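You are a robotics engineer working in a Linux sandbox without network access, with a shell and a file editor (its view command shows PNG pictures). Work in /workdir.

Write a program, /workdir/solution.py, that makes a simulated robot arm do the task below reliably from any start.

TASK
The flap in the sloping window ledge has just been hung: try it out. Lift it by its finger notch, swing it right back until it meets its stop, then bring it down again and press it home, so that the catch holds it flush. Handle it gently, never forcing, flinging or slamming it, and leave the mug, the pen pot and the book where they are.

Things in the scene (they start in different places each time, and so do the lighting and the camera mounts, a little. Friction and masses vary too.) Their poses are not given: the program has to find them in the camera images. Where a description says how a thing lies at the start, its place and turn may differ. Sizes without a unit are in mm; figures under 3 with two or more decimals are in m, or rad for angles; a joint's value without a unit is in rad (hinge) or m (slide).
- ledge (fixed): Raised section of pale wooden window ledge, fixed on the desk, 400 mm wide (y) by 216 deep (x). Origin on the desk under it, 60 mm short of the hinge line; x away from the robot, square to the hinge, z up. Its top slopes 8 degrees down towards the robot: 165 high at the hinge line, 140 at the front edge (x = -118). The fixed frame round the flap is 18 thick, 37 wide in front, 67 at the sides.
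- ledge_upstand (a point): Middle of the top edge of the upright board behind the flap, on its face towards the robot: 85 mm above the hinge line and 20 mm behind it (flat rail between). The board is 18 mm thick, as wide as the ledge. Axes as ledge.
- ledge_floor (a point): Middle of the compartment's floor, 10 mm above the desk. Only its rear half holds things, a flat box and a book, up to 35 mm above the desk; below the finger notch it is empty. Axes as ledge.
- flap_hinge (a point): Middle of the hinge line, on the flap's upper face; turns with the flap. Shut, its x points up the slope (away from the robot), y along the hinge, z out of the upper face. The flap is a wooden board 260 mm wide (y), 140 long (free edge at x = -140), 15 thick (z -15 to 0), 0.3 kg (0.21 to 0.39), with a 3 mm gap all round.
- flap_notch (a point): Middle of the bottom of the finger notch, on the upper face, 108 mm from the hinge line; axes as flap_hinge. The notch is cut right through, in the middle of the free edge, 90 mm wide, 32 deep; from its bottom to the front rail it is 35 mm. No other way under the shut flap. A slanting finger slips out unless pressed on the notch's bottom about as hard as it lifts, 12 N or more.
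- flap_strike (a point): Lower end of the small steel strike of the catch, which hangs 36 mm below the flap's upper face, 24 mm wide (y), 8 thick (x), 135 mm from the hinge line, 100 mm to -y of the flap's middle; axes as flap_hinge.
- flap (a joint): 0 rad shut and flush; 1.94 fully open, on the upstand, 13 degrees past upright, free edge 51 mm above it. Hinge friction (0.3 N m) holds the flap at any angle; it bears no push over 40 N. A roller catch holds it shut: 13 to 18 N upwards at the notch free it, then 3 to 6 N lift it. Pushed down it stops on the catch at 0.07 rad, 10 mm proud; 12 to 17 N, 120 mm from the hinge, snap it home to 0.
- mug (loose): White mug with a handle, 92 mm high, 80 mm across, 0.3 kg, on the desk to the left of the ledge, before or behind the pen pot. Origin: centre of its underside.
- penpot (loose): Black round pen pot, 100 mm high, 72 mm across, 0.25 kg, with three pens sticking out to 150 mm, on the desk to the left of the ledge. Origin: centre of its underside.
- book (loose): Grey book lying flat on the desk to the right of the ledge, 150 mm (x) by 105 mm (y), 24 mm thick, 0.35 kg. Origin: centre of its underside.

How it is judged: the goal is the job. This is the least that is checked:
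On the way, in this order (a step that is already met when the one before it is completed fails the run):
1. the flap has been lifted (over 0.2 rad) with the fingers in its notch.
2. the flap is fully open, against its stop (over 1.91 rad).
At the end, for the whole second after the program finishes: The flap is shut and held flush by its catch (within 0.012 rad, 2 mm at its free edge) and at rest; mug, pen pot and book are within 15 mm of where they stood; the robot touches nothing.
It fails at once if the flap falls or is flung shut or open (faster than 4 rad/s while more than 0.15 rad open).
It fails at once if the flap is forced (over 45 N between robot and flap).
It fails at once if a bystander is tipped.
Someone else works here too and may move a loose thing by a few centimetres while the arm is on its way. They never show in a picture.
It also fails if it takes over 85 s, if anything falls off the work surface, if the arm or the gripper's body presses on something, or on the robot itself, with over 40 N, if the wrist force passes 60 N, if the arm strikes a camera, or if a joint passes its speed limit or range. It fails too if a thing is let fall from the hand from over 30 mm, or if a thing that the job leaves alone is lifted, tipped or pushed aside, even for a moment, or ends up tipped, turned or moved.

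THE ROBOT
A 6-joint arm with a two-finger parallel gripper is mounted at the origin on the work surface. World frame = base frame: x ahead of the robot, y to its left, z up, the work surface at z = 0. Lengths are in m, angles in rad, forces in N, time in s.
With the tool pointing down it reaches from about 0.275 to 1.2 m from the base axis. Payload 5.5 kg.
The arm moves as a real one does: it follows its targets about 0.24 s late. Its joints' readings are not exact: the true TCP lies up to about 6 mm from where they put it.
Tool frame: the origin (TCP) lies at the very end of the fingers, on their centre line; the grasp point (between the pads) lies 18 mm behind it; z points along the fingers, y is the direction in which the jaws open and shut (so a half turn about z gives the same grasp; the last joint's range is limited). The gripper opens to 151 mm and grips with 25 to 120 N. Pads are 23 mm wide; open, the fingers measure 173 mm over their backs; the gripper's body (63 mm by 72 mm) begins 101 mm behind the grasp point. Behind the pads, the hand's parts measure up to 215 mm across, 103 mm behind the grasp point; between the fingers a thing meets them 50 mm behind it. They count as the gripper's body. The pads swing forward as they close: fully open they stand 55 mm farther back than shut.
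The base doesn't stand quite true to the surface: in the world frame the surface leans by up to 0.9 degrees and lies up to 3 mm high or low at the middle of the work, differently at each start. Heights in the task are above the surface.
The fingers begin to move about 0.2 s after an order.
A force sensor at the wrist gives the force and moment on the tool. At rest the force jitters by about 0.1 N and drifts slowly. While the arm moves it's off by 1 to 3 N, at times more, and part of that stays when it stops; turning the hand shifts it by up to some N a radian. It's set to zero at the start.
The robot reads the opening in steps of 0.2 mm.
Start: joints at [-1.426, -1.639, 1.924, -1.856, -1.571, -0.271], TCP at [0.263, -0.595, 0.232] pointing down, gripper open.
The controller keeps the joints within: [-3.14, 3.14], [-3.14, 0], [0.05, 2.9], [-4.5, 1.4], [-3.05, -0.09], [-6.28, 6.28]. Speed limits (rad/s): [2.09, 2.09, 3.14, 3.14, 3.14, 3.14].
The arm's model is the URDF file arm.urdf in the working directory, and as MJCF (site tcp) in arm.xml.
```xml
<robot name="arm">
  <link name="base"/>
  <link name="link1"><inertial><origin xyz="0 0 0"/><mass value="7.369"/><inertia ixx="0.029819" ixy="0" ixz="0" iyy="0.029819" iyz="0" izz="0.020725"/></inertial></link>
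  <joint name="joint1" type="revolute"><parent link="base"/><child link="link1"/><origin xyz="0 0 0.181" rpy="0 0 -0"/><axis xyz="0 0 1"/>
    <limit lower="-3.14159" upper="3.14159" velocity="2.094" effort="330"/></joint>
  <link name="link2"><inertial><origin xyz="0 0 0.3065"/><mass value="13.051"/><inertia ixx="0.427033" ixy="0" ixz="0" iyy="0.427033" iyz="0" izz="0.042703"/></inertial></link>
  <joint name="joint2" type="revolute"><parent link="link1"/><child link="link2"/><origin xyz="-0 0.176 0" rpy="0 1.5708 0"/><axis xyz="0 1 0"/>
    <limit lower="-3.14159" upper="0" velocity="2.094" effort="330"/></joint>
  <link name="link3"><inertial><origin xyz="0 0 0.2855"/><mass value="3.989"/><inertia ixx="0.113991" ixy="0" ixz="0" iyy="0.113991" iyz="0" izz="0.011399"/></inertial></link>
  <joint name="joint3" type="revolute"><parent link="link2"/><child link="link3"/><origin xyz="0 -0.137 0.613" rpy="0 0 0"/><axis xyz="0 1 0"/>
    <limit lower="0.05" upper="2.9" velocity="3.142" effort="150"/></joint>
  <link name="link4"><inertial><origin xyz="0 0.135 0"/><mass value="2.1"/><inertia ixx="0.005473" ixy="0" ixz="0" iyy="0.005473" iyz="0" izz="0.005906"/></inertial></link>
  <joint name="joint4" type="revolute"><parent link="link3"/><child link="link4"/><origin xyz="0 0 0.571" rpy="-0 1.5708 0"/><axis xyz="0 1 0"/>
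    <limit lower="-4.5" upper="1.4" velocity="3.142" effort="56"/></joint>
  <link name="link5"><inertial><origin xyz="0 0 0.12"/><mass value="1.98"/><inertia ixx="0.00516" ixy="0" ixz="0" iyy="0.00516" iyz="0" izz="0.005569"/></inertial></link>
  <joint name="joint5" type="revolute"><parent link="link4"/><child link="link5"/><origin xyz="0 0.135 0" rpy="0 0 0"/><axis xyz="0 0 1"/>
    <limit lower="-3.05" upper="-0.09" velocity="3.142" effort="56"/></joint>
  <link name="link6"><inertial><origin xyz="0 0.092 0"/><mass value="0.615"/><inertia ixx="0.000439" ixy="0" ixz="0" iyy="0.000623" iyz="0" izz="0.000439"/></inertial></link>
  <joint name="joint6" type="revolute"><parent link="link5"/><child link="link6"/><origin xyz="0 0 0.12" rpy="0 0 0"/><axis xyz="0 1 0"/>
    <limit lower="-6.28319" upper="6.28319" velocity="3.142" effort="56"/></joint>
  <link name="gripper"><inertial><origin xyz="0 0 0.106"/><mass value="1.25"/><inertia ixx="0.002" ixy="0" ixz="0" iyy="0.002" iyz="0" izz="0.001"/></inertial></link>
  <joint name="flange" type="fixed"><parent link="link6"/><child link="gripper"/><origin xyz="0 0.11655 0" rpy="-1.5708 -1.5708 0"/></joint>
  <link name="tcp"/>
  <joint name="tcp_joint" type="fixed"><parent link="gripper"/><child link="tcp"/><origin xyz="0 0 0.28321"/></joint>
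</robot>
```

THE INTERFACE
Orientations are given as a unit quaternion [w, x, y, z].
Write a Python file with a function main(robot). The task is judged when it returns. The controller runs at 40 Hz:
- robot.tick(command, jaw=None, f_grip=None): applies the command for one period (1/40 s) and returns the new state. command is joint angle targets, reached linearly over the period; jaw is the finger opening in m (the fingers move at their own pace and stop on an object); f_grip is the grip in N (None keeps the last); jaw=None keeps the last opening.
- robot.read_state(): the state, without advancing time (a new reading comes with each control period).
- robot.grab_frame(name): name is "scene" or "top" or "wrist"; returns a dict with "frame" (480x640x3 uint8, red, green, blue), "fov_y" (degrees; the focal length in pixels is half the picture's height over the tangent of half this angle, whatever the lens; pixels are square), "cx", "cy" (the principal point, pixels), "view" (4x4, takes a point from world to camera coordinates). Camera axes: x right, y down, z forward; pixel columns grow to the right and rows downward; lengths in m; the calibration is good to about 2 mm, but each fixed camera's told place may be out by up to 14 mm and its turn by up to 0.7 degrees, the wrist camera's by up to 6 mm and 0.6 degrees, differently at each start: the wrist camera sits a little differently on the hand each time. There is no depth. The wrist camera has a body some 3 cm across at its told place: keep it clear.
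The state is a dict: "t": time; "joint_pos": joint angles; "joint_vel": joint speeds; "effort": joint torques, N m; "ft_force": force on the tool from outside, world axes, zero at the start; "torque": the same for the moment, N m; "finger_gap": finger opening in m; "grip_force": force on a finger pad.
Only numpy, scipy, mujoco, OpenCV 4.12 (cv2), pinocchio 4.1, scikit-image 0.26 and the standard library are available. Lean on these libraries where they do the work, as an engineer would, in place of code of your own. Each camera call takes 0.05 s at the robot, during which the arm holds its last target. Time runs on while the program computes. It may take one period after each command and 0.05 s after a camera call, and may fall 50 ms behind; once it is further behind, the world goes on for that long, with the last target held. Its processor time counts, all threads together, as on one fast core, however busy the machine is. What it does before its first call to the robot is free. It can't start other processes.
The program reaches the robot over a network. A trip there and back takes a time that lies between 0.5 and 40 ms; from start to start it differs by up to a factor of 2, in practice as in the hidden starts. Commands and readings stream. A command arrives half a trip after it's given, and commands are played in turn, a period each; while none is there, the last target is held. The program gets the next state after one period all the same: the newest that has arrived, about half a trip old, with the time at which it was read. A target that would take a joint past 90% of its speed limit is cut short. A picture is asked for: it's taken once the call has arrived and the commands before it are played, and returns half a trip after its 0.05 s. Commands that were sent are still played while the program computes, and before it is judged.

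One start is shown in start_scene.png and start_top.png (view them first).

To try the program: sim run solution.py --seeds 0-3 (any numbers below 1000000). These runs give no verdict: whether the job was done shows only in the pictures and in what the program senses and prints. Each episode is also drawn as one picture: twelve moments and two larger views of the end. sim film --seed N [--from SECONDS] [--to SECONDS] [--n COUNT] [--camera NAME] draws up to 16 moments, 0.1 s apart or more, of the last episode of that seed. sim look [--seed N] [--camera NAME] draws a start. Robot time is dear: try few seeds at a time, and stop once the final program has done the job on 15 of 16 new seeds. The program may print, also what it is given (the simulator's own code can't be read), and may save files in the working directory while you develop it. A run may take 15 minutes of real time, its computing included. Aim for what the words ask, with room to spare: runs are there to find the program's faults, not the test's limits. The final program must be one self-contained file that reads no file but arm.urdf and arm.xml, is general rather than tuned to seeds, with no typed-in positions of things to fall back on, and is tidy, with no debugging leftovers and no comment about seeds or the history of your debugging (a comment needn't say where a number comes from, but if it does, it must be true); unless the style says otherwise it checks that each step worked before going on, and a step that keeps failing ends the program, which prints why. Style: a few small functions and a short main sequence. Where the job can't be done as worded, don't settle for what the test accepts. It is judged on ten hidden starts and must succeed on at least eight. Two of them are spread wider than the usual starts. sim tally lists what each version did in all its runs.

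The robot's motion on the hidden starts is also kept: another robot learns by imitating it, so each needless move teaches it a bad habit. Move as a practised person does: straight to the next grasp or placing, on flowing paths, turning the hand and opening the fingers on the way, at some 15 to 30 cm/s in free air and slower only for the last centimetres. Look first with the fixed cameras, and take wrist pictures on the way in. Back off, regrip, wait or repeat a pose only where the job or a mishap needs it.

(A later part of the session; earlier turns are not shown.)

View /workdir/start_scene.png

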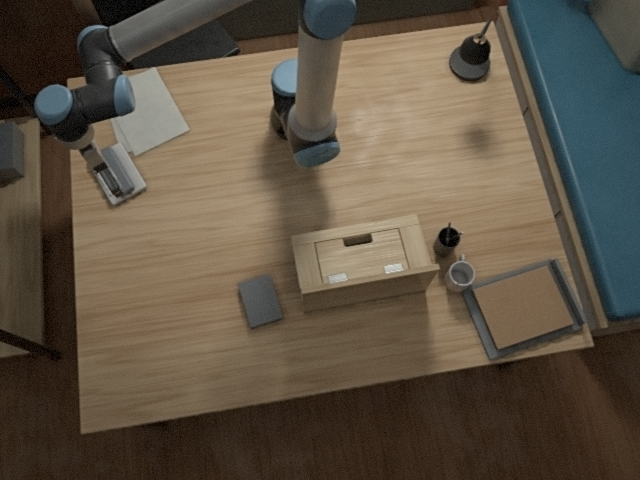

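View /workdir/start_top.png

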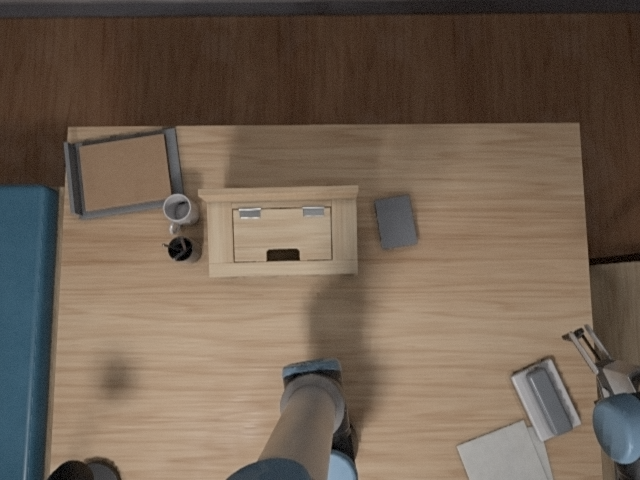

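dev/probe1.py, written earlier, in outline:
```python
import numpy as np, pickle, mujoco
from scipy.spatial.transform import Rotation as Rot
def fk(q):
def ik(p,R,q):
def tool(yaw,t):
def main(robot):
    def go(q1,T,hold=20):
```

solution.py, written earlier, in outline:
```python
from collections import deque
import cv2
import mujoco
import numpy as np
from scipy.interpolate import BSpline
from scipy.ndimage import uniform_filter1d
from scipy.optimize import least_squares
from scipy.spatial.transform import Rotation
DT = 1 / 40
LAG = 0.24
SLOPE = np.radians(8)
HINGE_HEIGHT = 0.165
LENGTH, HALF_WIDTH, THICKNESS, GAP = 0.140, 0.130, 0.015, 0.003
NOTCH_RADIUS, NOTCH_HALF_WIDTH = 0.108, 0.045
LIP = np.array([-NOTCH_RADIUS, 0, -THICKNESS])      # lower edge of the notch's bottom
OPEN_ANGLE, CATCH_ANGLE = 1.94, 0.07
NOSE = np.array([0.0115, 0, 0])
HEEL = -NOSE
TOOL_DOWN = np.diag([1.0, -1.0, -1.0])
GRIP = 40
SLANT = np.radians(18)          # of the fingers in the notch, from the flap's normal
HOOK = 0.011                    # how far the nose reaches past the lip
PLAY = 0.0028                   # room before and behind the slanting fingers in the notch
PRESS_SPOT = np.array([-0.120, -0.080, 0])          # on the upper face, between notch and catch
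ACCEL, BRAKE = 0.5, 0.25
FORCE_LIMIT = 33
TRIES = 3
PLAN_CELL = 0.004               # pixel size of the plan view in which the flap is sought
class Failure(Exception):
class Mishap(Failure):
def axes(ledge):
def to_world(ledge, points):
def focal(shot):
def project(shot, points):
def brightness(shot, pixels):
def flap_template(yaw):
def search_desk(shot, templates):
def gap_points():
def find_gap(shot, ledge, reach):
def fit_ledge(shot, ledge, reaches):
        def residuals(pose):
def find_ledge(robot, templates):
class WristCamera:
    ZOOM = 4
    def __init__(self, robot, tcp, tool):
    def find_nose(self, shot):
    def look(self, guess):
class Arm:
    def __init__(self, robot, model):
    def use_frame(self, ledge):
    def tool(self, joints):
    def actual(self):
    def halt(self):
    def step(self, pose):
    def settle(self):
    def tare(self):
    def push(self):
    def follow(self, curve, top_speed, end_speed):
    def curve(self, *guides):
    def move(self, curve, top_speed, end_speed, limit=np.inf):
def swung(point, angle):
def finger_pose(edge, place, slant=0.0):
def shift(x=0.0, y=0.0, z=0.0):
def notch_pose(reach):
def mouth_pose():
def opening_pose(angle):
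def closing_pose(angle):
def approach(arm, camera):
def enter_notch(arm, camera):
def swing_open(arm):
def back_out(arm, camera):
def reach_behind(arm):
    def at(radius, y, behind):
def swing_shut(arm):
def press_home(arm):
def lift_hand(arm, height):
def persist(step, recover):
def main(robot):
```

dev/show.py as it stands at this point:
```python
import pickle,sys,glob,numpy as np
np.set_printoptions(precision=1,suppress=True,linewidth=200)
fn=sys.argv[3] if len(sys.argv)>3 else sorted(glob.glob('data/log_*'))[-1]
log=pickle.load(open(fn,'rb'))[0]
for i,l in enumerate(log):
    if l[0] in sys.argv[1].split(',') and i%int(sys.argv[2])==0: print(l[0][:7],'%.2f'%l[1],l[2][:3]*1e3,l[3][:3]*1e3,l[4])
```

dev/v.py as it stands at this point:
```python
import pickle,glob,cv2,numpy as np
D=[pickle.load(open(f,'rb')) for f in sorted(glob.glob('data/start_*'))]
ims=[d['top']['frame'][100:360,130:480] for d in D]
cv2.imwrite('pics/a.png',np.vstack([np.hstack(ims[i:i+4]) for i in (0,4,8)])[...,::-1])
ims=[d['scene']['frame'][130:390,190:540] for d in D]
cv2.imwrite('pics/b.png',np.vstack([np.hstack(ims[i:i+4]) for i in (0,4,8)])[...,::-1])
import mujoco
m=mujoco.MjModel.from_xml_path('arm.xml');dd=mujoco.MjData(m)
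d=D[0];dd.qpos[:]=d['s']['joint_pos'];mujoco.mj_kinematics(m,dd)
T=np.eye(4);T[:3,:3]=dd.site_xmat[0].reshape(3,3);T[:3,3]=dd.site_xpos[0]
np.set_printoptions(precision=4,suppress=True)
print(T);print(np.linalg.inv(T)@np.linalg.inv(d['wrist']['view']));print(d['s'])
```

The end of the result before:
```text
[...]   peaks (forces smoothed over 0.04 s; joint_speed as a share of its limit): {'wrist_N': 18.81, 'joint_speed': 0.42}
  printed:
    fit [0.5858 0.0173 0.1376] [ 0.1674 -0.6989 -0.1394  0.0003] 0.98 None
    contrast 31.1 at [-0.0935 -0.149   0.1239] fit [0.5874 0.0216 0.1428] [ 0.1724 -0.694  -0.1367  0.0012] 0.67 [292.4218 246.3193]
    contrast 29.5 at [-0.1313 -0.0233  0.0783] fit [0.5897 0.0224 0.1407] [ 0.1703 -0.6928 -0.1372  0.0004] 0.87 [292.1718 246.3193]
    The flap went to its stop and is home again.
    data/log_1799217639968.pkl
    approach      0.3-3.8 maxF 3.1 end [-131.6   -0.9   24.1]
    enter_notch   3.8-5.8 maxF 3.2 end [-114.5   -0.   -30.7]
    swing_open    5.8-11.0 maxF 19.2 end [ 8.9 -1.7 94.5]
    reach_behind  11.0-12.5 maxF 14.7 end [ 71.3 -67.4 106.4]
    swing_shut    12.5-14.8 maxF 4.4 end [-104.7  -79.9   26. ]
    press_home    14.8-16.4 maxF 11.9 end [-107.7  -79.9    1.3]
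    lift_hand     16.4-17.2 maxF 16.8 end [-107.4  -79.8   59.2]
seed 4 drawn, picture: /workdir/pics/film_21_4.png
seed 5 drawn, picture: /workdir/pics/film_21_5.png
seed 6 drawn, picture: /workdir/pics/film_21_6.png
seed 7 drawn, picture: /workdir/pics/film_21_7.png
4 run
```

```bash
cd /workdir; python dev/show.py enter_notch 3 data/log_1799217640606.pkl; python dev/show.py press_home,lift_hand 1 data/log_1799217640606.pkl | head -40
cat > dev/tips.py <<'E'
import pickle,sys,glob,numpy as np,cv2
rows=[]
for fn in sys.argv[1:]:
    log,shots,fin=pickle.load(open(fn,'rb'));r=[]
    for s in [s for s in shots if 'nose' in s][:2]:
        im=cv2.resize(s['frame'][215:285,255:335],None,fx=4,fy=4,interpolation=cv2.INTER_CUBIC)
        cv2.circle(im,tuple(((s['nose']-[255,215]+.5)*4).astype(int).tolist()),3,(255,0,0),-1);r.append(im)
    rows.append(np.vstack(r))
rows+=[rows[0]*0]*(-len(rows)%4)
cv2.imwrite('pics/a.png',np.vstack([np.hstack(rows[i:i+4]) for i in range(0,len(rows),4)])[...,::-1])
E
python dev/tips.py data/log_1799217640606.pkl data/log_1799217639600.pkl data/log_1799217641086.pkl data/log_1799217639968.pkl
```

View /workdir/pics/a.png

```text
enter_n 3.94 [-127.2    0.     6.6] [-130.8   -0.3   18.6] [-0.4  0.6  0.9]
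enter_n 4.02 [-126.5    0.     4. ] [-129.5   -0.1   14. ] [-1.   0.7  0.8]
enter_n 4.09 [-125.8    0.     1.5] [-128.4   -0.1   10.4] [-0.9  0.5  0.8]
enter_n 4.17 [-125.4    0.    -0.3] [-127.5   -0.     7.3] [ 0.3  0.7 -1. ]
enter_n 4.24 [-124.9    0.    -2.9] [-126.8   -0.     4.6] [-0.   0.3 -0.2]
enter_n 4.32 [-124.4    0.    -5.5] [-126.1   -0.     2.1] [-0.   0.1 -0.1]
enter_n 4.39 [-123.9    0.    -8. ] [-125.5   -0.    -0.3] [ 0.1 -0.2 -0.6]
enter_n 4.47 [-123.3    0.   -10.6] [-125.    -0.    -2.8] [ 0.  -0.4 -0.5]
enter_n 4.54 [-122.8    0.   -13.2] [-124.4   -0.    -5.3] [-0.1 -0.5 -0.3]
enter_n 4.62 [-122.1    0.   -15.7] [-123.9   -0.    -7.9] [-0.2 -0.4 -0.5]
enter_n 4.69 [-121.5    0.   -18.3] [-123.3   -0.   -10.4] [-0.5  0.  -0.8]
enter_n 4.77 [-120.8    0.   -20.8] [-122.7   -0.   -13. ] [-0.4  0.3 -1.2]
enter_n 4.84 [-120.1    0.   -23.3] [-122.1   -0.   -15.5] [-0.6 -0.4 -1.5]
enter_n 4.92 [-119.4    0.   -25.8] [-121.5   -0.   -18.1] [-0.5 -0.6 -0.9]
enter_n 4.99 [-118.7    0.   -28.4] [-120.8   -0.   -20.6] [-0.1 -0.2 -0.7]
enter_n 5.07 [-117.9    0.   -30.9] [-120.1   -0.   -23.1] [ 0.  -1.  -0.4]
enter_n 5.14 [-117.3    0.   -32.7] [-119.4   -0.   -25.7] [-0.3 -0.8 -0.7]
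press_h 14.32 [-107.8  -80.    12.7] [-105.3  -80.1   24.1] [-0.3 -0.7  0.9]
press_h 14.34 [-107.8  -80.    12.3] [-105.7  -80.1   22.4] [ 0.3 -0.3  0.9]
press_h 14.37 [-107.8  -80.    11.8] [-106.1  -80.1   20.9] [-0.5 -0.4  0.3]
press_h 14.39 [-107.8  -80.    11.4] [-106.4  -80.    19.5] [-0.6 -0.4  0.4]
press_h 14.42 [-107.8  -80.    10.9] [-106.7  -80.    18.3] [-0.9 -0.4  0.2]
press_h 14.44 [-107.8  -80.    10.5] [-106.9  -80.    17.2] [-0.7  0.1 -0.1]
press_h 14.47 [-107.8  -80.    10. ] [-107.   -80.    16.3] [-0.2  0.2 -0.5]
press_h 14.49 [-107.8  -80.     9.6] [-107.2  -80.    15.4] [-0.2 -0.1 -0.4]
press_h 14.52 [-107.8  -80.     9.1] [-107.3  -80.    14.6] [-0.5 -0.3 -0.3]
press_h 14.54 [-107.8  -80.     8.7] [-107.3  -80.    13.9] [-0.  -1.1 -8. ]
press_h 14.57 [-107.8  -80.     8.4] [-107.2  -80.1   13.5] [  3.   -2.4 -10.2]
press_h 14.59 [-107.8  -80.     8. ] [-107.3  -80.1   13. ] [ 3.2 -2.6 -9.4]
press_h 14.62 [-107.8  -80.     7.6] [-107.3  -80.1   12.4] [ 2.4 -2.8 -9. ]
press_h 14.64 [-107.8  -80.     7.3] [-107.3  -80.1   11.9] [ 2.2 -2.9 -7.8]
press_h 14.67 [-107.8  -80.     7. ] [-107.4  -80.1   11.4] [ 1.8 -2.8 -7. ]
press_h 14.69 [-107.8  -80.     6.7] [-107.4  -80.1   10.9] [ 1.8 -2.6 -5.9]
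press_h 14.72 [-107.8  -80.     6.4] [-107.4  -80.1   10.4] [ 1.1 -2.5 -4.8]
press_h 14.74 [-107.8  -80.     6.1] [-107.4  -80.1    9.9] [ 1.1 -1.9 -4.2]
press_h 14.77 [-107.8  -80.     5.9] [-107.5  -80.1    9.4] [ 0.3 -1.5 -3.3]
press_h 14.79 [-107.8  -80.     5.6] [-107.5  -80.1    9. ] [ 0.2 -1.4 -2.5]
press_h 14.82 [-107.8  -80.     5.4] [-107.5  -80.1    8.6] [-0.1 -1.2 -1.7]
press_h 14.84 [-107.8  -80.     5.2] [-107.5  -80.     8.2] [-0.8 -1.2 -1.3]
press_h 14.87 [-107.8  -80.     5. ] [-107.6  -80.     7.8] [-0.9 -1.  -0.4]
press_h 14.89 [-107.8  -80.     4.8] [-107.6  -80.     7.4] [-0.5 -0.7  0.8]
press_h 14.92 [-107.8  -80.     4.6] [-107.7  -80.     7.1] [-0.2 -0.5  0.8]
press_h 14.94 [-107.8  -80.     4.4] [-107.7  -80.     6.7] [ 0.3 -0.6  0.8]
press_h 14.97 [-107.8  -80.     4.2] [-107.7  -80.     6.4] [ 0.2 -0.8  0.7]
press_h 14.99 [-107.8  -80.     4.1] [-107.8  -80.     6.1] [ 0.2 -0.7  0.6]
press_h 15.02 [-107.8  -80.     3.9] [-107.8  -80.     5.9] [ 0.2 -0.6 -0.1]
press_h 15.04 [-107.8  -80.     3.8] [-107.7  -80.     5.7] [  4.8  -2.4 -10.6]
lift_ha 15.07 [-107.7  -80.     6.5] [-107.7  -80.1    5.6] [  7.4  -3.9 -15.5]
lift_ha 15.09 [-107.7  -80.     7.6] [-107.7  -80.1    5.6] [  9.7  -4.9 -19.8]
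lift_ha 15.12 [-107.7  -80.     9.1] [-107.7  -80.2    5.5] [ 11.3  -6.  -23.1]
lift_ha 15.14 [-107.7  -80.    10.8] [-107.7  -80.2    5.5] [ 10.4  -5.8 -20.2]
lift_ha 15.17 [-107.7  -80.    12.9] [-107.7  -80.1    5.7] [  6.6  -3.9 -11.4]
lift_ha 15.19 [-107.7  -80.    15.3] [-107.8  -80.1    5.8] [ 2.  -1.7 -1.2]
lift_ha 15.22 [-107.7  -80.    17.9] [-107.8  -80.1    6.1] [ 0.1 -0.5  1.5]
lift_ha 15.24 [-107.7  -80.    20.9] [-107.8  -80.     6.7] [-0.  -0.3  1.4]
lift_ha 15.27 [-107.7  -80.    24.3] [-107.9  -80.     7.5] [ 0.  -0.5  1.1]
lift_ha 15.29 [-107.7  -80.    27.9] [-107.9  -80.     8.5] [-0.  -0.7  1. ]
```

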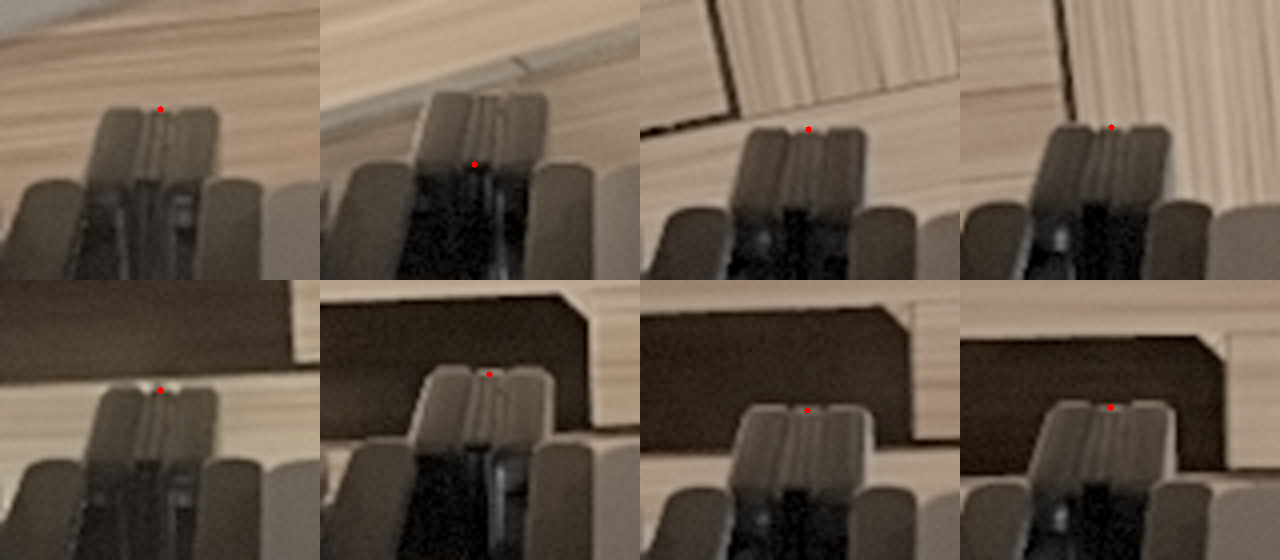

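```bash
cd /workdir; cat > dev/pl.py <<'E'
import pickle,sys,glob,numpy as np,cv2
r=[]
for fn in sorted(glob.glob('data/log_*'))[1:]:
    log,shots,fin=pickle.load(open(fn,'rb'))
    s=[s for s in shots if 'nose' in s][-1]
    r.append(cv2.resize(s['frame'][330:,100:440],None,fx=2,fy=2,interpolation=cv2.INTER_CUBIC))
cv2.imwrite('pics/a.png',np.vstack([np.hstack(r[i:i+2]) for i in (0,2,4)])[...,::-1])
D=[pickle.load(open(f,'rb'))['wrist']['frame'][260:,:560] for f in sorted(glob.glob('data/start_*'))]
cv2.imwrite('pics/b.png',np.vstack([np.hstack(D[i:i+3]) for i in (0,3,6,9)])[...,::-1])
E
python dev/pl.py;  python dev/show.py enter_notch,swing_open 1 data/log_1799217640606.pkl | sed -n 46,80p
```

View /workdir/pics/a.png

View /workdir/pics/b.png

```text
enter_n 5.02 [-118.4    0.   -29.2] [-120.6   -0.   -21.5] [-0.2 -0.2 -0.7]
enter_n 5.04 [-118.1    0.   -30. ] [-120.3   -0.   -22.3] [-0.3 -0.4 -0.6]
enter_n 5.07 [-117.9    0.   -30.9] [-120.1   -0.   -23.1] [ 0.  -1.  -0.4]
enter_n 5.09 [-117.6    0.   -31.7] [-119.9   -0.   -24. ] [-0.1 -1.  -0.6]
enter_n 5.12 [-117.4    0.   -32.4] [-119.6   -0.   -24.8] [-0.2 -0.1 -0.4]
enter_n 5.14 [-117.3    0.   -32.7] [-119.4   -0.   -25.7] [-0.3 -0.8 -0.7]
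enter_n 5.17 [-117.1    0.   -32.6] [-119.1   -0.   -26.5] [-0.4 -0.4 -0.5]
enter_n 5.19 [-117.     0.   -32.5] [-118.9   -0.   -27.3] [ 3.6 -1.2 -7.7]
swing_o 5.22 [-115.6    0.1  -32.2] [-118.4   -0.1  -27.8] [ -1.3  -0.5 -13.2]
swing_o 5.24 [-115.1    0.   -31.9] [-117.9   -0.2  -28.4] [-4.6 -0.4 -1.1]
swing_o 5.27 [-114.7    0.   -31.6] [-117.7   -0.2  -29. ] [-3.9  0.2 -3. ]
swing_o 5.29 [-114.5    0.   -31.3] [-117.4   -0.2  -29.5] [-2.8 -0.2 -2.9]
swing_o 5.32 [-114.4    0.   -31. ] [-117.2   -0.2  -30. ] [-1.8 -0.1 -2. ]
swing_o 5.34 [-114.3    0.   -30.7] [-117.    -0.1  -30.5] [-0.2 -0.1 -0.9]
swing_o 5.37 [-114.2    0.   -30.4] [-116.7   -0.1  -30.8] [ 0.3 -0.6 -0.4]
swing_o 5.39 [-114.1    0.   -30.1] [-116.5   -0.   -31. ] [ 0.3 -0.4 -0.6]
swing_o 5.42 [-114.     0.   -29.8] [-116.2    0.   -31.1] [-0.1 -0.5 -0.5]
swing_o 5.44 [-113.8    0.   -29.5] [-115.9    0.   -31.1] [ 0.1 -0.4 -0.6]
swing_o 5.47 [-113.7    0.   -29.2] [-115.6    0.   -31. ] [-0.  -0.3 -0.6]
swing_o 5.49 [-113.5    0.   -28.9] [-115.3    0.   -30.9] [-0.4 -0.2 -0.5]
swing_o 5.52 [-113.3    0.   -28.6] [-115.1    0.   -30.8] [-0.3 -0.4 -0.4]
swing_o 5.54 [-113.2    0.1  -28.3] [-114.9    0.   -30.6] [-0.1 -0.2 -0.4]
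swing_o 5.57 [-113.     0.   -28.1] [-114.7    0.   -30.4] [-0.4 -0.4 -0.9]
swing_o 5.59 [-112.9    0.1  -27.8] [-114.5    0.   -30.2] [-0.5 -0.4 -0.7]
swing_o 5.62 [-112.7    0.1  -27.5] [-114.3    0.1  -30. ] [-0.2 -0.4 -0.7]
swing_o 5.64 [-112.6    0.1  -27.2] [-114.2    0.1  -29.7] [ 0.5 -0.5  0.9]
swing_o 5.67 [-112.5    0.1  -26.8] [-114.1    0.1  -29.6] [1.6 0.3 2.2]
swing_o 5.69 [-112.4    0.   -26.5] [-114.1    0.1  -29.5] [2.  0.6 3.1]
swing_o 5.72 [-112.3    0.   -26.2] [-114.1    0.2  -29.3] [2.5 0.9 3.7]
swing_o 5.74 [-112.2    0.   -25.9] [-114.     0.2  -29.2] [2.9 1.1 4.7]
swing_o 5.77 [-112.2   -0.   -25.6] [-114.     0.2  -29.1] [3.7 1.1 5.6]
swing_o 5.79 [-112.1   -0.   -25.3] [-114.     0.3  -28.9] [4.2 1.2 6.3]
swing_o 5.82 [-112.1   -0.   -25. ] [-114.     0.3  -28.8] [4.7 1.5 7.1]
swing_o 5.84 [-112.    -0.   -24.6] [-114.     0.4  -28.6] [5.1 1.3 8.1]
swing_o 5.87 [-111.9   -0.1  -24.3] [-114.1    0.4  -28.4] [5.4 1.5 8.9]
```

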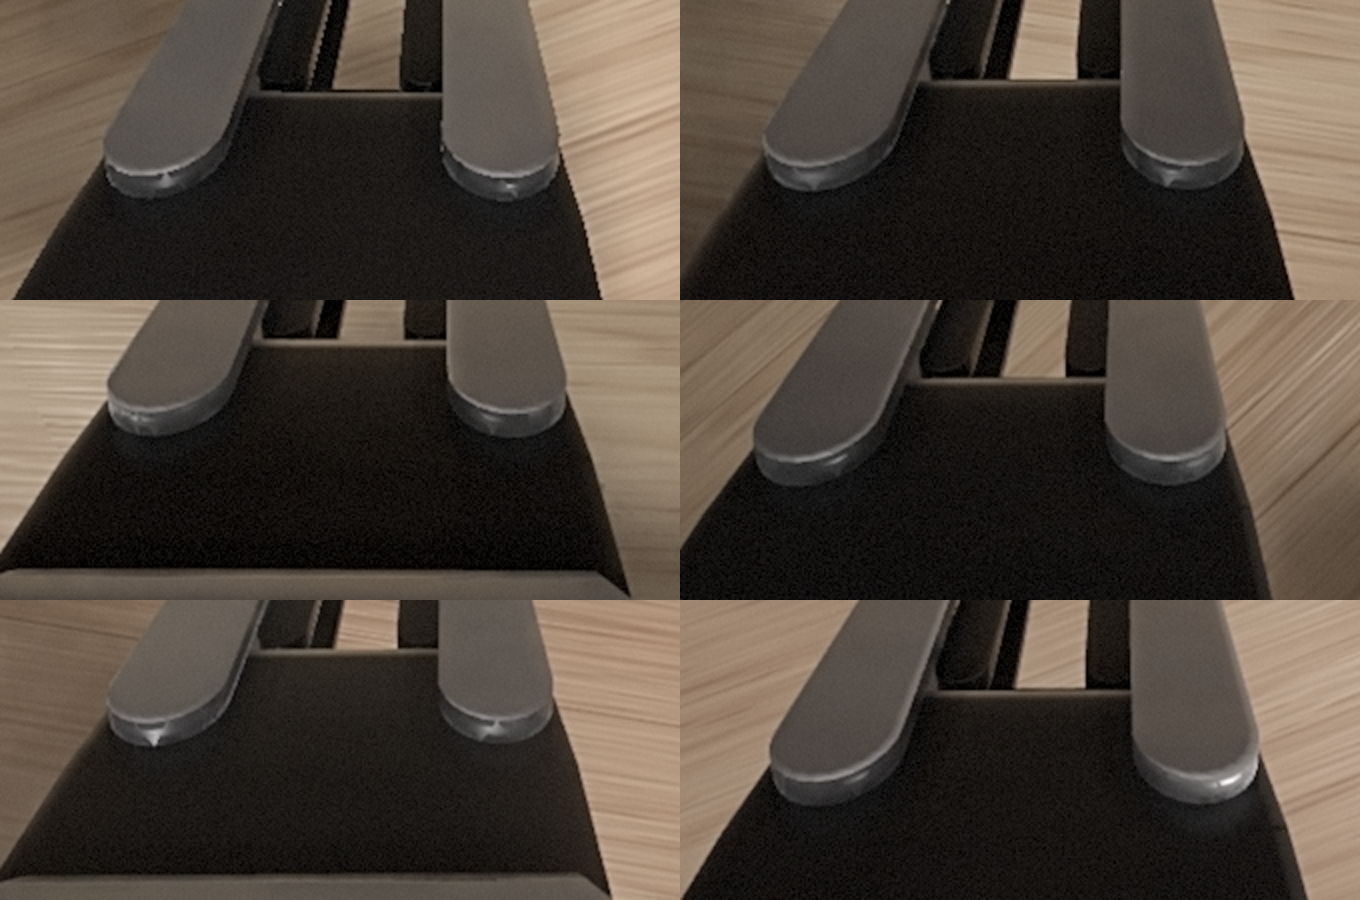

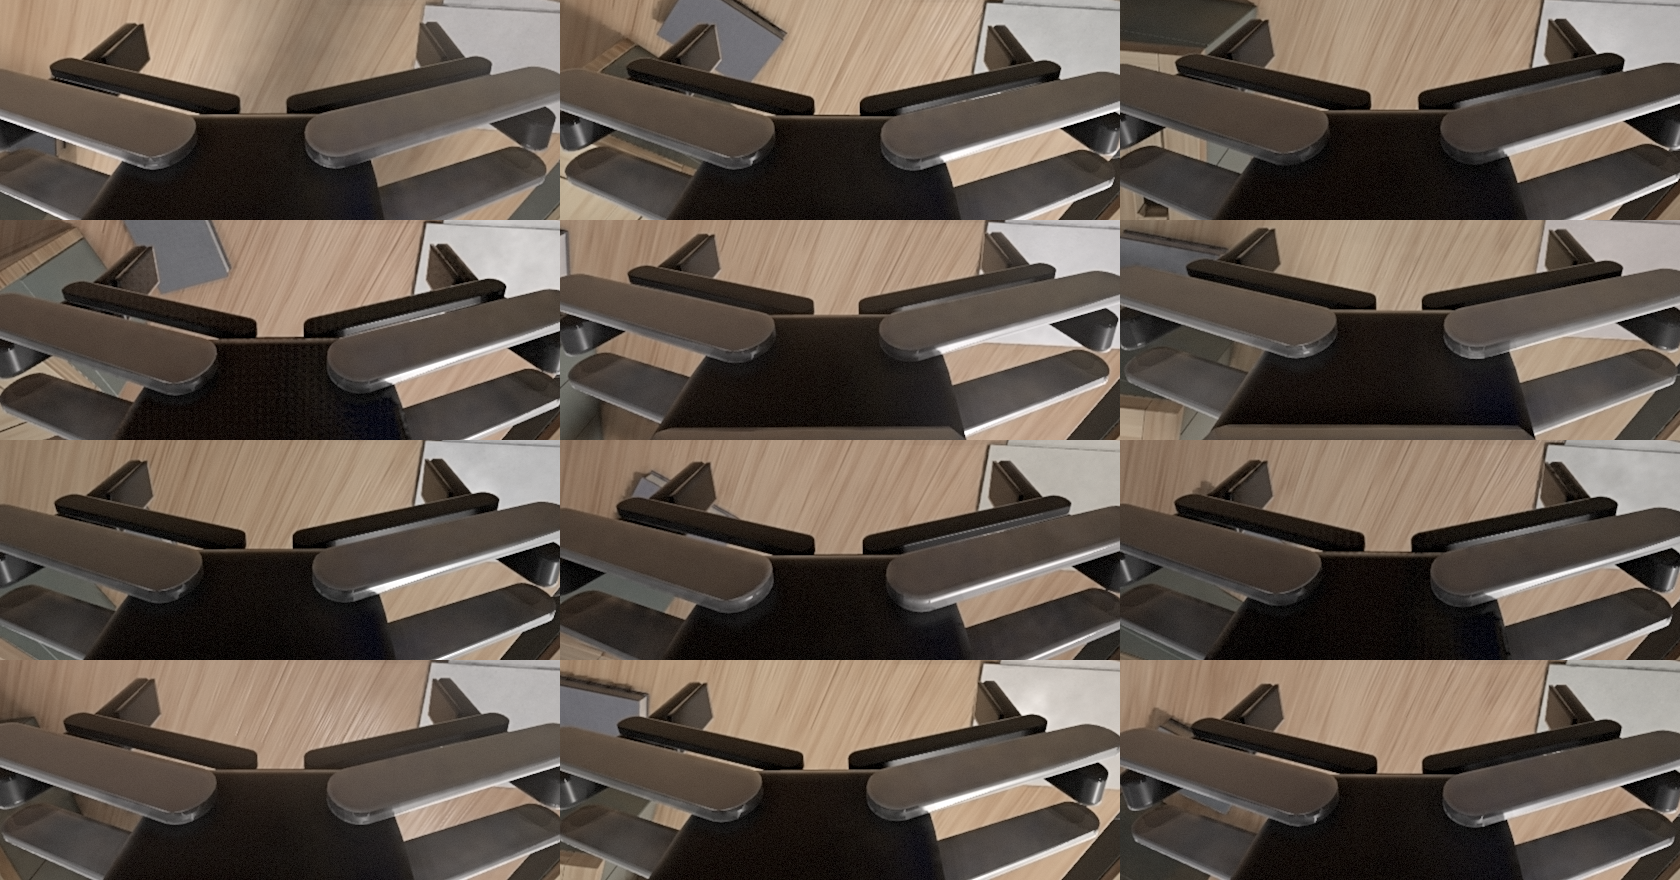

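```bash
cd /workdir; cat > dev/cam.py <<'E'
class WristCamera:
    """Wrist pictures, with the camera's true mount worked out from the parts of the hand that they show."""

    def __init__(self, robot, tcp, tool):
        """To be made while the arm stands still, with its TCP and tool axes as given."""
        self.robot = robot
        self.told = dict(robot.grab_frame("wrist"))
        self.told["view"] = self.told["view"] @ np.vstack([np.c_[tool, tcp], [0, 0, 0, 1]])
        self.brightest = 0
        self.sure = False       # whether the latest picture gave the ledge pose

    def find_rim(self, grey, inside, outside, around, reach):
        """Pixel shift, within reach of a guess, at which one row of hand points is paler than the other."""
        steps = np.arange(-reach, reach + 0.01, reach / 20)
        shifts = around + np.dstack(np.meshgrid(steps, steps)).reshape(-1, 1, 2)
        pale, dark = (cv2.remap(grey, (project(self.told, row) + shifts).astype(np.float32), None, cv2.INTER_LINEAR,
                                borderMode=cv2.BORDER_REPLICATE).mean(axis=1) for row in (inside, outside))
        return shifts[np.argmax(pale - dark), 0], np.max(pale - dark)

    def find_pivots(self, grey):
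        """Pixels of the two pivots, from the round ends of the pale finger links on the black palm."""
        palm = np.median(grey[425:455, 240:300])
        links = cv2.GaussianBlur(np.clip(grey - palm, 0, 25), (0, 0), 1.2)
        turns = np.radians(np.linspace(-70, 70, 24))
        arc = np.c_[0 * turns, np.sin(turns), -np.cos(turns)]
        pixels = []
        for pivot in PIVOTS:
            rows = pivot + (LINK_RADIUS - 0.0007) * arc, pivot + (LINK_RADIUS + 0.0007) * arc
            rough, _ = self.find_rim(links, *rows, 0, 30)
            pixels.append(project(self.told, pivot) + self.find_rim(links, *rows, rough, 3)[0])
        return pixels

    def find_nose(self, grey, expected):
        """Pixel of the nose, and its contrast. Each pixel's brightest value so far gives it a pale ground."""
        self.brightest = np.maximum(self.brightest, grey)
        top = [(0, y, 0) for y in np.r_[-0.008:-0.003:6j, 0.003:0.008:6j]]
        sides = [(0, y, z) for y in (-0.0102, 0.0102) for z in np.linspace(-0.02, -0.004, 6)]
        rim = NOSE + np.array(top + sides)
        outward = 0.0008 * np.array([(1, 0, 0)] * 12 + [(0, -1, 0)] * 6 + [(0, 1, 0)] * 6)
        told = project(self.told, NOSE)
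        moved, contrast = self.find_rim(self.brightest, rim + outward, rim - outward, expected - told, 4)
        return told + moved, contrast

    def mount_error(self, points, pixels):
        """The small move of the camera that best puts these points of the hand on these pixels."""
        def matrix(error):
            return np.vstack([np.c_[Rotation.from_rotvec(error[3:]).as_matrix(), error[:3]], [0, 0, 0, 1]])

        def residuals(error):
            moved = {**self.told, "view": matrix(error) @ self.told["view"]}
            return np.r_[(project(moved, points) - pixels).ravel() / 0.5, error[:3] / 0.003, error[3:] / 0.005]

        return matrix(least_squares(residuals, np.zeros(6), method="lm", ftol=1e-3).x)

    def correct(self, shot):
        """The picture with its view put right and the nose's pixel added."""
        grey = cv2.cvtColor(shot["frame"], cv2.COLOR_RGB2GRAY).astype(np.float32)
        pivots = self.find_pivots(grey)
        error = self.mount_error(PIVOTS, pivots)
        nose = project({**self.told, "view": error @ self.told["view"]}, NOSE)
        found, contrast = self.find_nose(grey, nose)
        self.dbg = pivots, nose, found, contrast
        if contrast > 10:
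            nose, error = found, self.mount_error(np.vstack([PIVOTS, NOSE]), pivots + [found])
        return {**shot, "view": error @ shot["view"], "nose": nose}
E
cat > dev/t3.py <<'E'
import sys;sys.path.insert(0,'.');sys.path.insert(0,'dev')
from solution import *
import pickle,glob,time
from probe1 import fk
cv2.setNumThreads(1)
np.set_printoptions(precision=1,suppress=True,linewidth=200)
X,Y,Z,LINK_RADIUS=[float(a)/1e3 for a in sys.argv[1:5]]
PIVOTS=np.array([[X,-Y,Z],[X,Y,Z]])
exec(open('dev/cam.py').read())
d=pickle.load(open(sorted(glob.glob('data/start_*'))[0],'rb'))
class R:
    def grab_frame(s,n): return d['wrist']
ims=[]
for fn in sorted(glob.glob('data/log_*'))[1:]:
    log,shots,fin=pickle.load(open(fn,'rb'))
    c=WristCamera(R(),*fk(d['s']['joint_pos']))
    for s in [s for s in shots if 'nose' in s]:
        s=dict(s);s['view']=s['view'].copy();told=project(c.told,NOSE)
        s['view'][:2,3]-=(s['nose']-told)*(c.told['view']@np.r_[NOSE,1])[2]/focal(s)
        t=time.process_time();o=c.correct(s);t=time.process_time()-t
        L,q=fit_ledge(o,log[-1][6],(.03,.005))
        P=[l for l in log if l[0]=='press_home' and l[3][2]<.008]
        e=(to_world(L,PRESS_SPOT)-to_world(P[-1][6],P[-1][3][:3]+HEEL))@axes(L)[:,2] if P else 0
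        print(fn[-9:],np.ravel(c.dbg[0]),'pred',c.dbg[1],'found-pred',c.dbg[2]-c.dbg[1],round(c.dbg[3]),'old',s['nose'],'%.3f'%t,'zerr %.1f'%(e*1e3),'lip',(to_world(L,LIP)-log[-1][6][:3])@axes(L)*1e3)
    im=s['frame'].copy();im=cv2.resize(im,None,fx=2,fy=2)
    for p,pv in zip(PIVOTS,c.dbg[0]):
        for a in np.radians(np.linspace(-70,70,12)):
            uv=project(c.told,p+LINK_RADIUS*np.array([0,np.sin(a),-np.cos(a)]))-project(c.told,p)+pv
            cv2.circle(im,tuple((uv*2+1).astype(int).tolist()),1,(255,0,0),-1)
    ims.append(im[700:920,260:840])
print(project(c.told,PIVOTS))
ims=ims[-6:]
cv2.imwrite('pics/a.png',np.vstack([np.hstack(ims[i:i+2]) for i in (0,2,4)])[...,::-1])
E
python dev/t3.py 16 25.5 -143 8.2
```

View /workdir/pics/a.png

```text
83738.pkl [184.3 406.1 349.  407.3] pred [295.2 254.3] found-pred [ 2. -4.] 83 old [296.9 250. ] 0.038 zerr 0.0 lip [-108.5    0.3   -7.7]
83738.pkl [184.4 406.  348.9 407.1] pred [295.2 254.3] found-pred [ 1.6 -4. ] 74 old [296.4 250. ] 0.017 zerr 0.0 lip [-108.1    1.1  -11.3]
51758.pkl [175.6 403.1 350.4 402.2] pred [293.3 248.8] found-pred [ 1.  -3.8] 71 old [294.2 245.3] 0.017 zerr -5.5 lip [-110.2    0.3  -13.7]
51758.pkl [175.6 403.  350.2 402. ] pred [293.3 248.8] found-pred [ 1.  -3.8] 68 old [294.2 245.3] 0.026 zerr -6.8 lip [-109.2   -0.3  -15.1]
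39600.pkl [187.3 375.4 352.2 376.2] pred [296.4 240.5] found-pred [ 1.  -2.6] 41 old [293.2 255.5] 0.016 zerr 6.4 lip [-109.3   -1.1   -7.4]
39600.pkl [187.1 375.2 352.5 376.1] pred [296.4 240.3] found-pred [ 0.8 -2.2] 38 old [296.9 238. ] 0.017 zerr 4.1 lip [-108.5    0.5   -9.7]
39968.pkl [169.4 400.  341.2 399.8] pred [290.1 248.7] found-pred [ 2.2 -2.6] 72 old [292.4 246.3] 0.016 zerr 6.8 lip [-109.4   -2.7   -7.8]
39968.pkl [168.7 400.  341.4 399.6] pred [290.  248.3] found-pred [ 2.2 -2.2] 66 old [292.2 246.3] 0.017 zerr 1.8 lip [-108.3   -0.   -12.7]
40606.pkl [186.4 380.2 345.9 378.9] pred [293.5 244.1] found-pred [ 1.4 -2.2] 53 old [294.7 241.8] 0.017 zerr 3.2 lip [-109.4   -0.8   -7. ]
40606.pkl [186.4 380.2 346.2 379.1] pred [293.7 244. ] found-pred [ 1.2 -2. ] 58 old [294.7 242.1] 0.016 zerr 2.4 lip [-108.1   -0.8   -7.9]
41086.pkl [178.3 410.  357.  409.2] pred [295.6 250.4] found-pred [ 1.  -3.4] 79 old [296.7 246.8] 0.020 zerr 1.9 lip [-109.5   -1.7  -13. ]
41086.pkl [177.7 409.9 357.1 409.2] pred [295.6 250.1] found-pred [ 1.  -3.2] 71 old [296.4 247.1] 0.020 zerr -0.4 lip [-108.8   -0.3  -15.2]
[[182.2 392.8]
 [356.2 392.9]]
```

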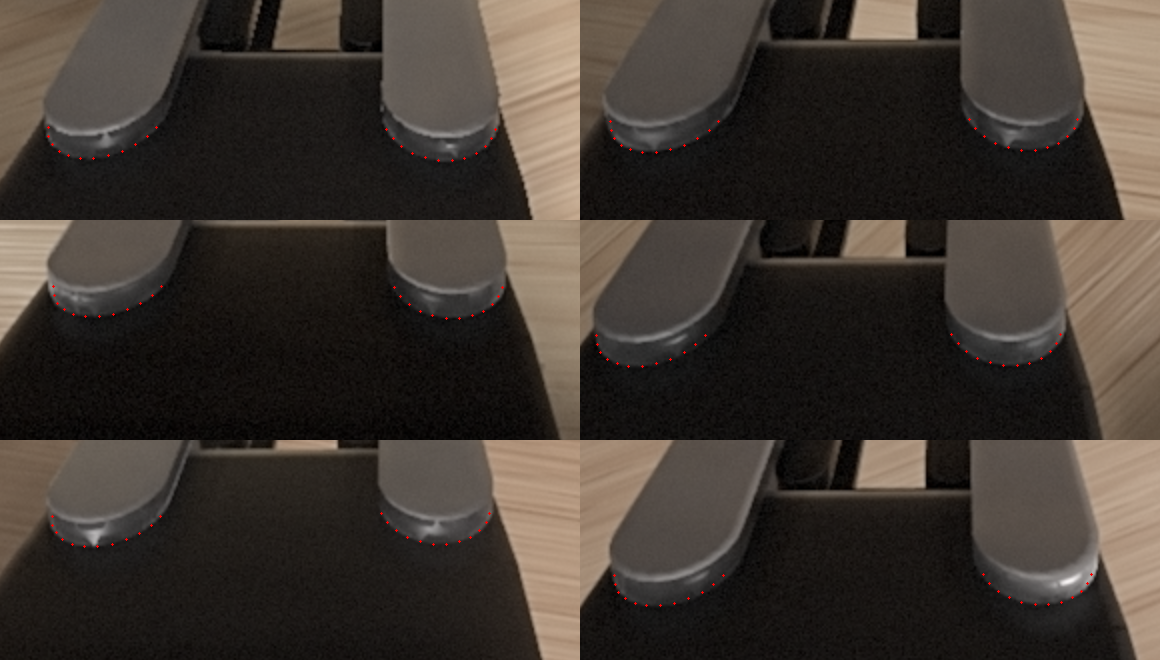

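```bash
cd /workdir; sed -i "s/P=\[l for l in log if l\[0\]=='press_home' and l\[3\]\[2\]<.008\]/P=sorted([l for l in log if l[0]=='press_home'],key=lambda l:-l[3][2])/" dev/t3.py; python dev/t3.py 17.3 24.8 -143 8.1 | awk 'NR%2==0'; python dev/t3.py 18 24.6 -143 8.1| awk 'NR%2==0'
```

```text
83738.pkl [184.1 406.5 348.9 407.6] pred [295.5 254.4] found-pred [ 1.4 -4. ] 73 old [296.4 250. ] 0.021 zerr 0.0 lip [-108.2    1.3  -13.8]
51758.pkl [175.3 403.5 350.4 402.5] pred [293.7 248.9] found-pred [ 0.6 -3.8] 68 old [294.2 245.3] 0.019 zerr -2.0 lip [-109.2   -0.2  -17.6]
39600.pkl [186.8 375.7 352.7 376.5] pred [296.8 240.5] found-pred [ 0.4 -2.6] 38 old [296.9 238. ] 0.019 zerr 1.3 lip [-108.7    0.5  -12.6]
39968.pkl [168.4 400.5 341.7 400.1] pred [290.5 248.4] found-pred [ 1.8 -2.4] 66 old [292.2 246.3] 0.021 zerr -0.9 lip [-108.6    0.1  -15.3]
40606.pkl [186.2 380.5 346.4 379.5] pred [294.1 244.2] found-pred [ 0.8 -2.2] 58 old [294.7 242.1] 0.019 zerr -0.4 lip [-108.2   -0.6  -10.7]
41086.pkl [177.4 410.4 357.5 409.7] pred [296.  250.1] found-pred [ 0.6 -3.2] 71 old [296.4 247.1] 0.015 zerr -2.9 lip [-108.9   -0.2  -17.6]
 [354.  389.3]]
83738.pkl [184.2 406.7 349.1 407.8] pred [295.7 254.9] found-pred [ 1.2 -4. ] 66 old [296.4 250. ] 0.020 zerr 0.0 lip [-107.9    1.2  -14.4]
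51758.pkl [175.4 403.5 350.6 402.5] pred [293.8 249.3] found-pred [ 0.4 -4. ] 65 old [294.2 245.3] 0.019 zerr -2.7 lip [-109.1   -0.2  -18.3]
39600.pkl [186.8 375.8 352.7 376.6] pred [296.9 241. ] found-pred [ 0.4 -3. ] 38 old [296.9 238. ] 0.019 zerr 0.5 lip [-108.7    0.6  -13.4]
39968.pkl [168.3 400.5 341.6 400.3] pred [290.7 248.9] found-pred [ 1.6 -2.8] 66 old [292.2 246.3] 0.019 zerr -1.5 lip [-108.6    0.2  -16.1]
40606.pkl [186.2 380.7 346.4 379.6] pred [294.2 244.7] found-pred [ 0.6 -2.8] 58 old [294.7 242.1] 0.020 zerr -1.2 lip [-108.4   -0.8  -11.8]
41086.pkl [177.5 410.4 357.3 409.7] pred [296.1 250.6] found-pred [ 0.4 -3.8] 70 old [296.4 247.1] 0.019 zerr -3.4 lip [-109.1   -0.3  -18.5]
 [353.4 387.4]]
```

```bash
cd /workdir; python dev/t3.py 13.5 25.2 -143 8.3 | awk 'NR%2==0'; python dev/t3.py 16.5 23.8 -147 7.8| awk 'NR%2==0';python dev/t3.py 17.5 23.4 -149 7.7| awk 'NR%2==0'
```

```text
83738.pkl [184.5 405.4 348.9 406.5] pred [295.2 250. ] found-pred [1.8 0. ] 79 old [296.4 250. ] 0.017 zerr 0.0 lip [-107.8    1.3  -10.9]
51758.pkl [175.6 402.4 350.2 401.4] pred [293.3 244.3] found-pred [1.  0.8] 68 old [294.2 245.3] 0.017 zerr -0.0 lip [-108.3   -0.3  -13.8]
39600.pkl [187.2 374.6 352.5 375.4] pred [296.5 235.9] found-pred [0.8 2. ] 38 old [296.9 238. ] 0.019 zerr 3.5 lip [-108.     0.5   -9.3]
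39968.pkl [168.6 399.4 341.4 399. ] pred [290.  243.8] found-pred [2.2 2.2] 66 old [292.2 246.3] 0.018 zerr 1.3 lip [-107.7    0.   -12.3]
40606.pkl [186.6 379.4 346.2 378.4] pred [293.8 239.7] found-pred [1.  2.2] 58 old [294.7 242.1] 0.017 zerr 2.3 lip [-107.6   -0.8   -7. ]
41086.pkl [177.7 409.3 357.1 408.6] pred [295.7 245.6] found-pred [0.8 1.4] 71 old [296.4 247.1] 0.024 zerr -0.8 lip [-107.9   -0.5  -14.4]
 [354.9 399.6]]
83738.pkl [184.3 405.5 349.  406.7] pred [296.4 248.2] found-pred [0.4 1.8] 79 old [296.4 250. ] 0.016 zerr 0.0 lip [-107.6    0.9  -11.2]
51758.pkl [175.4 402.6 350.5 401.5] pred [294.5 242.7] found-pred [-0.2  2.4] 68 old [294.2 245.3] 0.018 zerr -0.6 lip [-108.    -0.8  -13.7]
39600.pkl [187.1 374.7 352.8 375.7] pred [297.7 234.8] found-pred [-0.4  3.2] 38 old [296.9 238. ] 0.019 zerr 2.6 lip [-107.7    0.3   -9.9]
39968.pkl [168.4 399.5 341.7 399.2] pred [291.5 242.3] found-pred [0.6 3.8] 66 old [292.2 246.3] 0.019 zerr 0.6 lip [-107.5   -0.4  -12.7]
40606.pkl [186.4 379.7 346.3 378.5] pred [294.9 238.5] found-pred [0.  3.4] 58 old [294.7 242.1] 0.018 zerr 1.4 lip [-107.5   -1.1   -7.7]
41086.pkl [177.5 409.5 357.4 408.7] pred [296.7 243.9] found-pred [-0.2  3. ] 71 old [296.4 247.1] 0.022 zerr -1.1 lip [-107.7   -0.8  -14.5]
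 [351.9 402.1]]
83738.pkl [184.6 404.9 349.  406.2] pred [296.9 247.3] found-pred [0.  2.6] 80 old [296.4 250. ] 0.020 zerr 0.0 lip [-107.4    0.8   -9.9]
51758.pkl [175.8 402.1 350.4 401.1] pred [295. 242.] found-pred [-0.6  3. ] 68 old [294.2 245.3] 0.024 zerr 0.5 lip [-107.9   -0.8  -12.5]
39600.pkl [187.5 374.2 352.6 375.2] pred [298.1 234.3] found-pred [-0.8  3.6] 38 old [296.9 238. ] 0.024 zerr 3.5 lip [-107.8    0.1   -8.9]
39968.pkl [168.7 398.9 341.5 398.7] pred [292.  241.5] found-pred [0.2 4. ] 60 old [292.2 246.3] 0.024 zerr 1.5 lip [-107.8   -0.4  -11.8]
40606.pkl [186.7 379.1 346.3 378. ] pred [295.3 237.8] found-pred [-0.4  4. ] 57 old [294.7 242.1] 0.023 zerr 2.2 lip [-107.4   -1.2   -6.7]
41086.pkl [177.9 408.8 357.3 408.2] pred [297.2 243.1] found-pred [-0.6  3.8] 71 old [296.4 247.1] 0.024 zerr -0.0 lip [-107.6   -0.9  -13.2]
 [351.3 404.9]]
```

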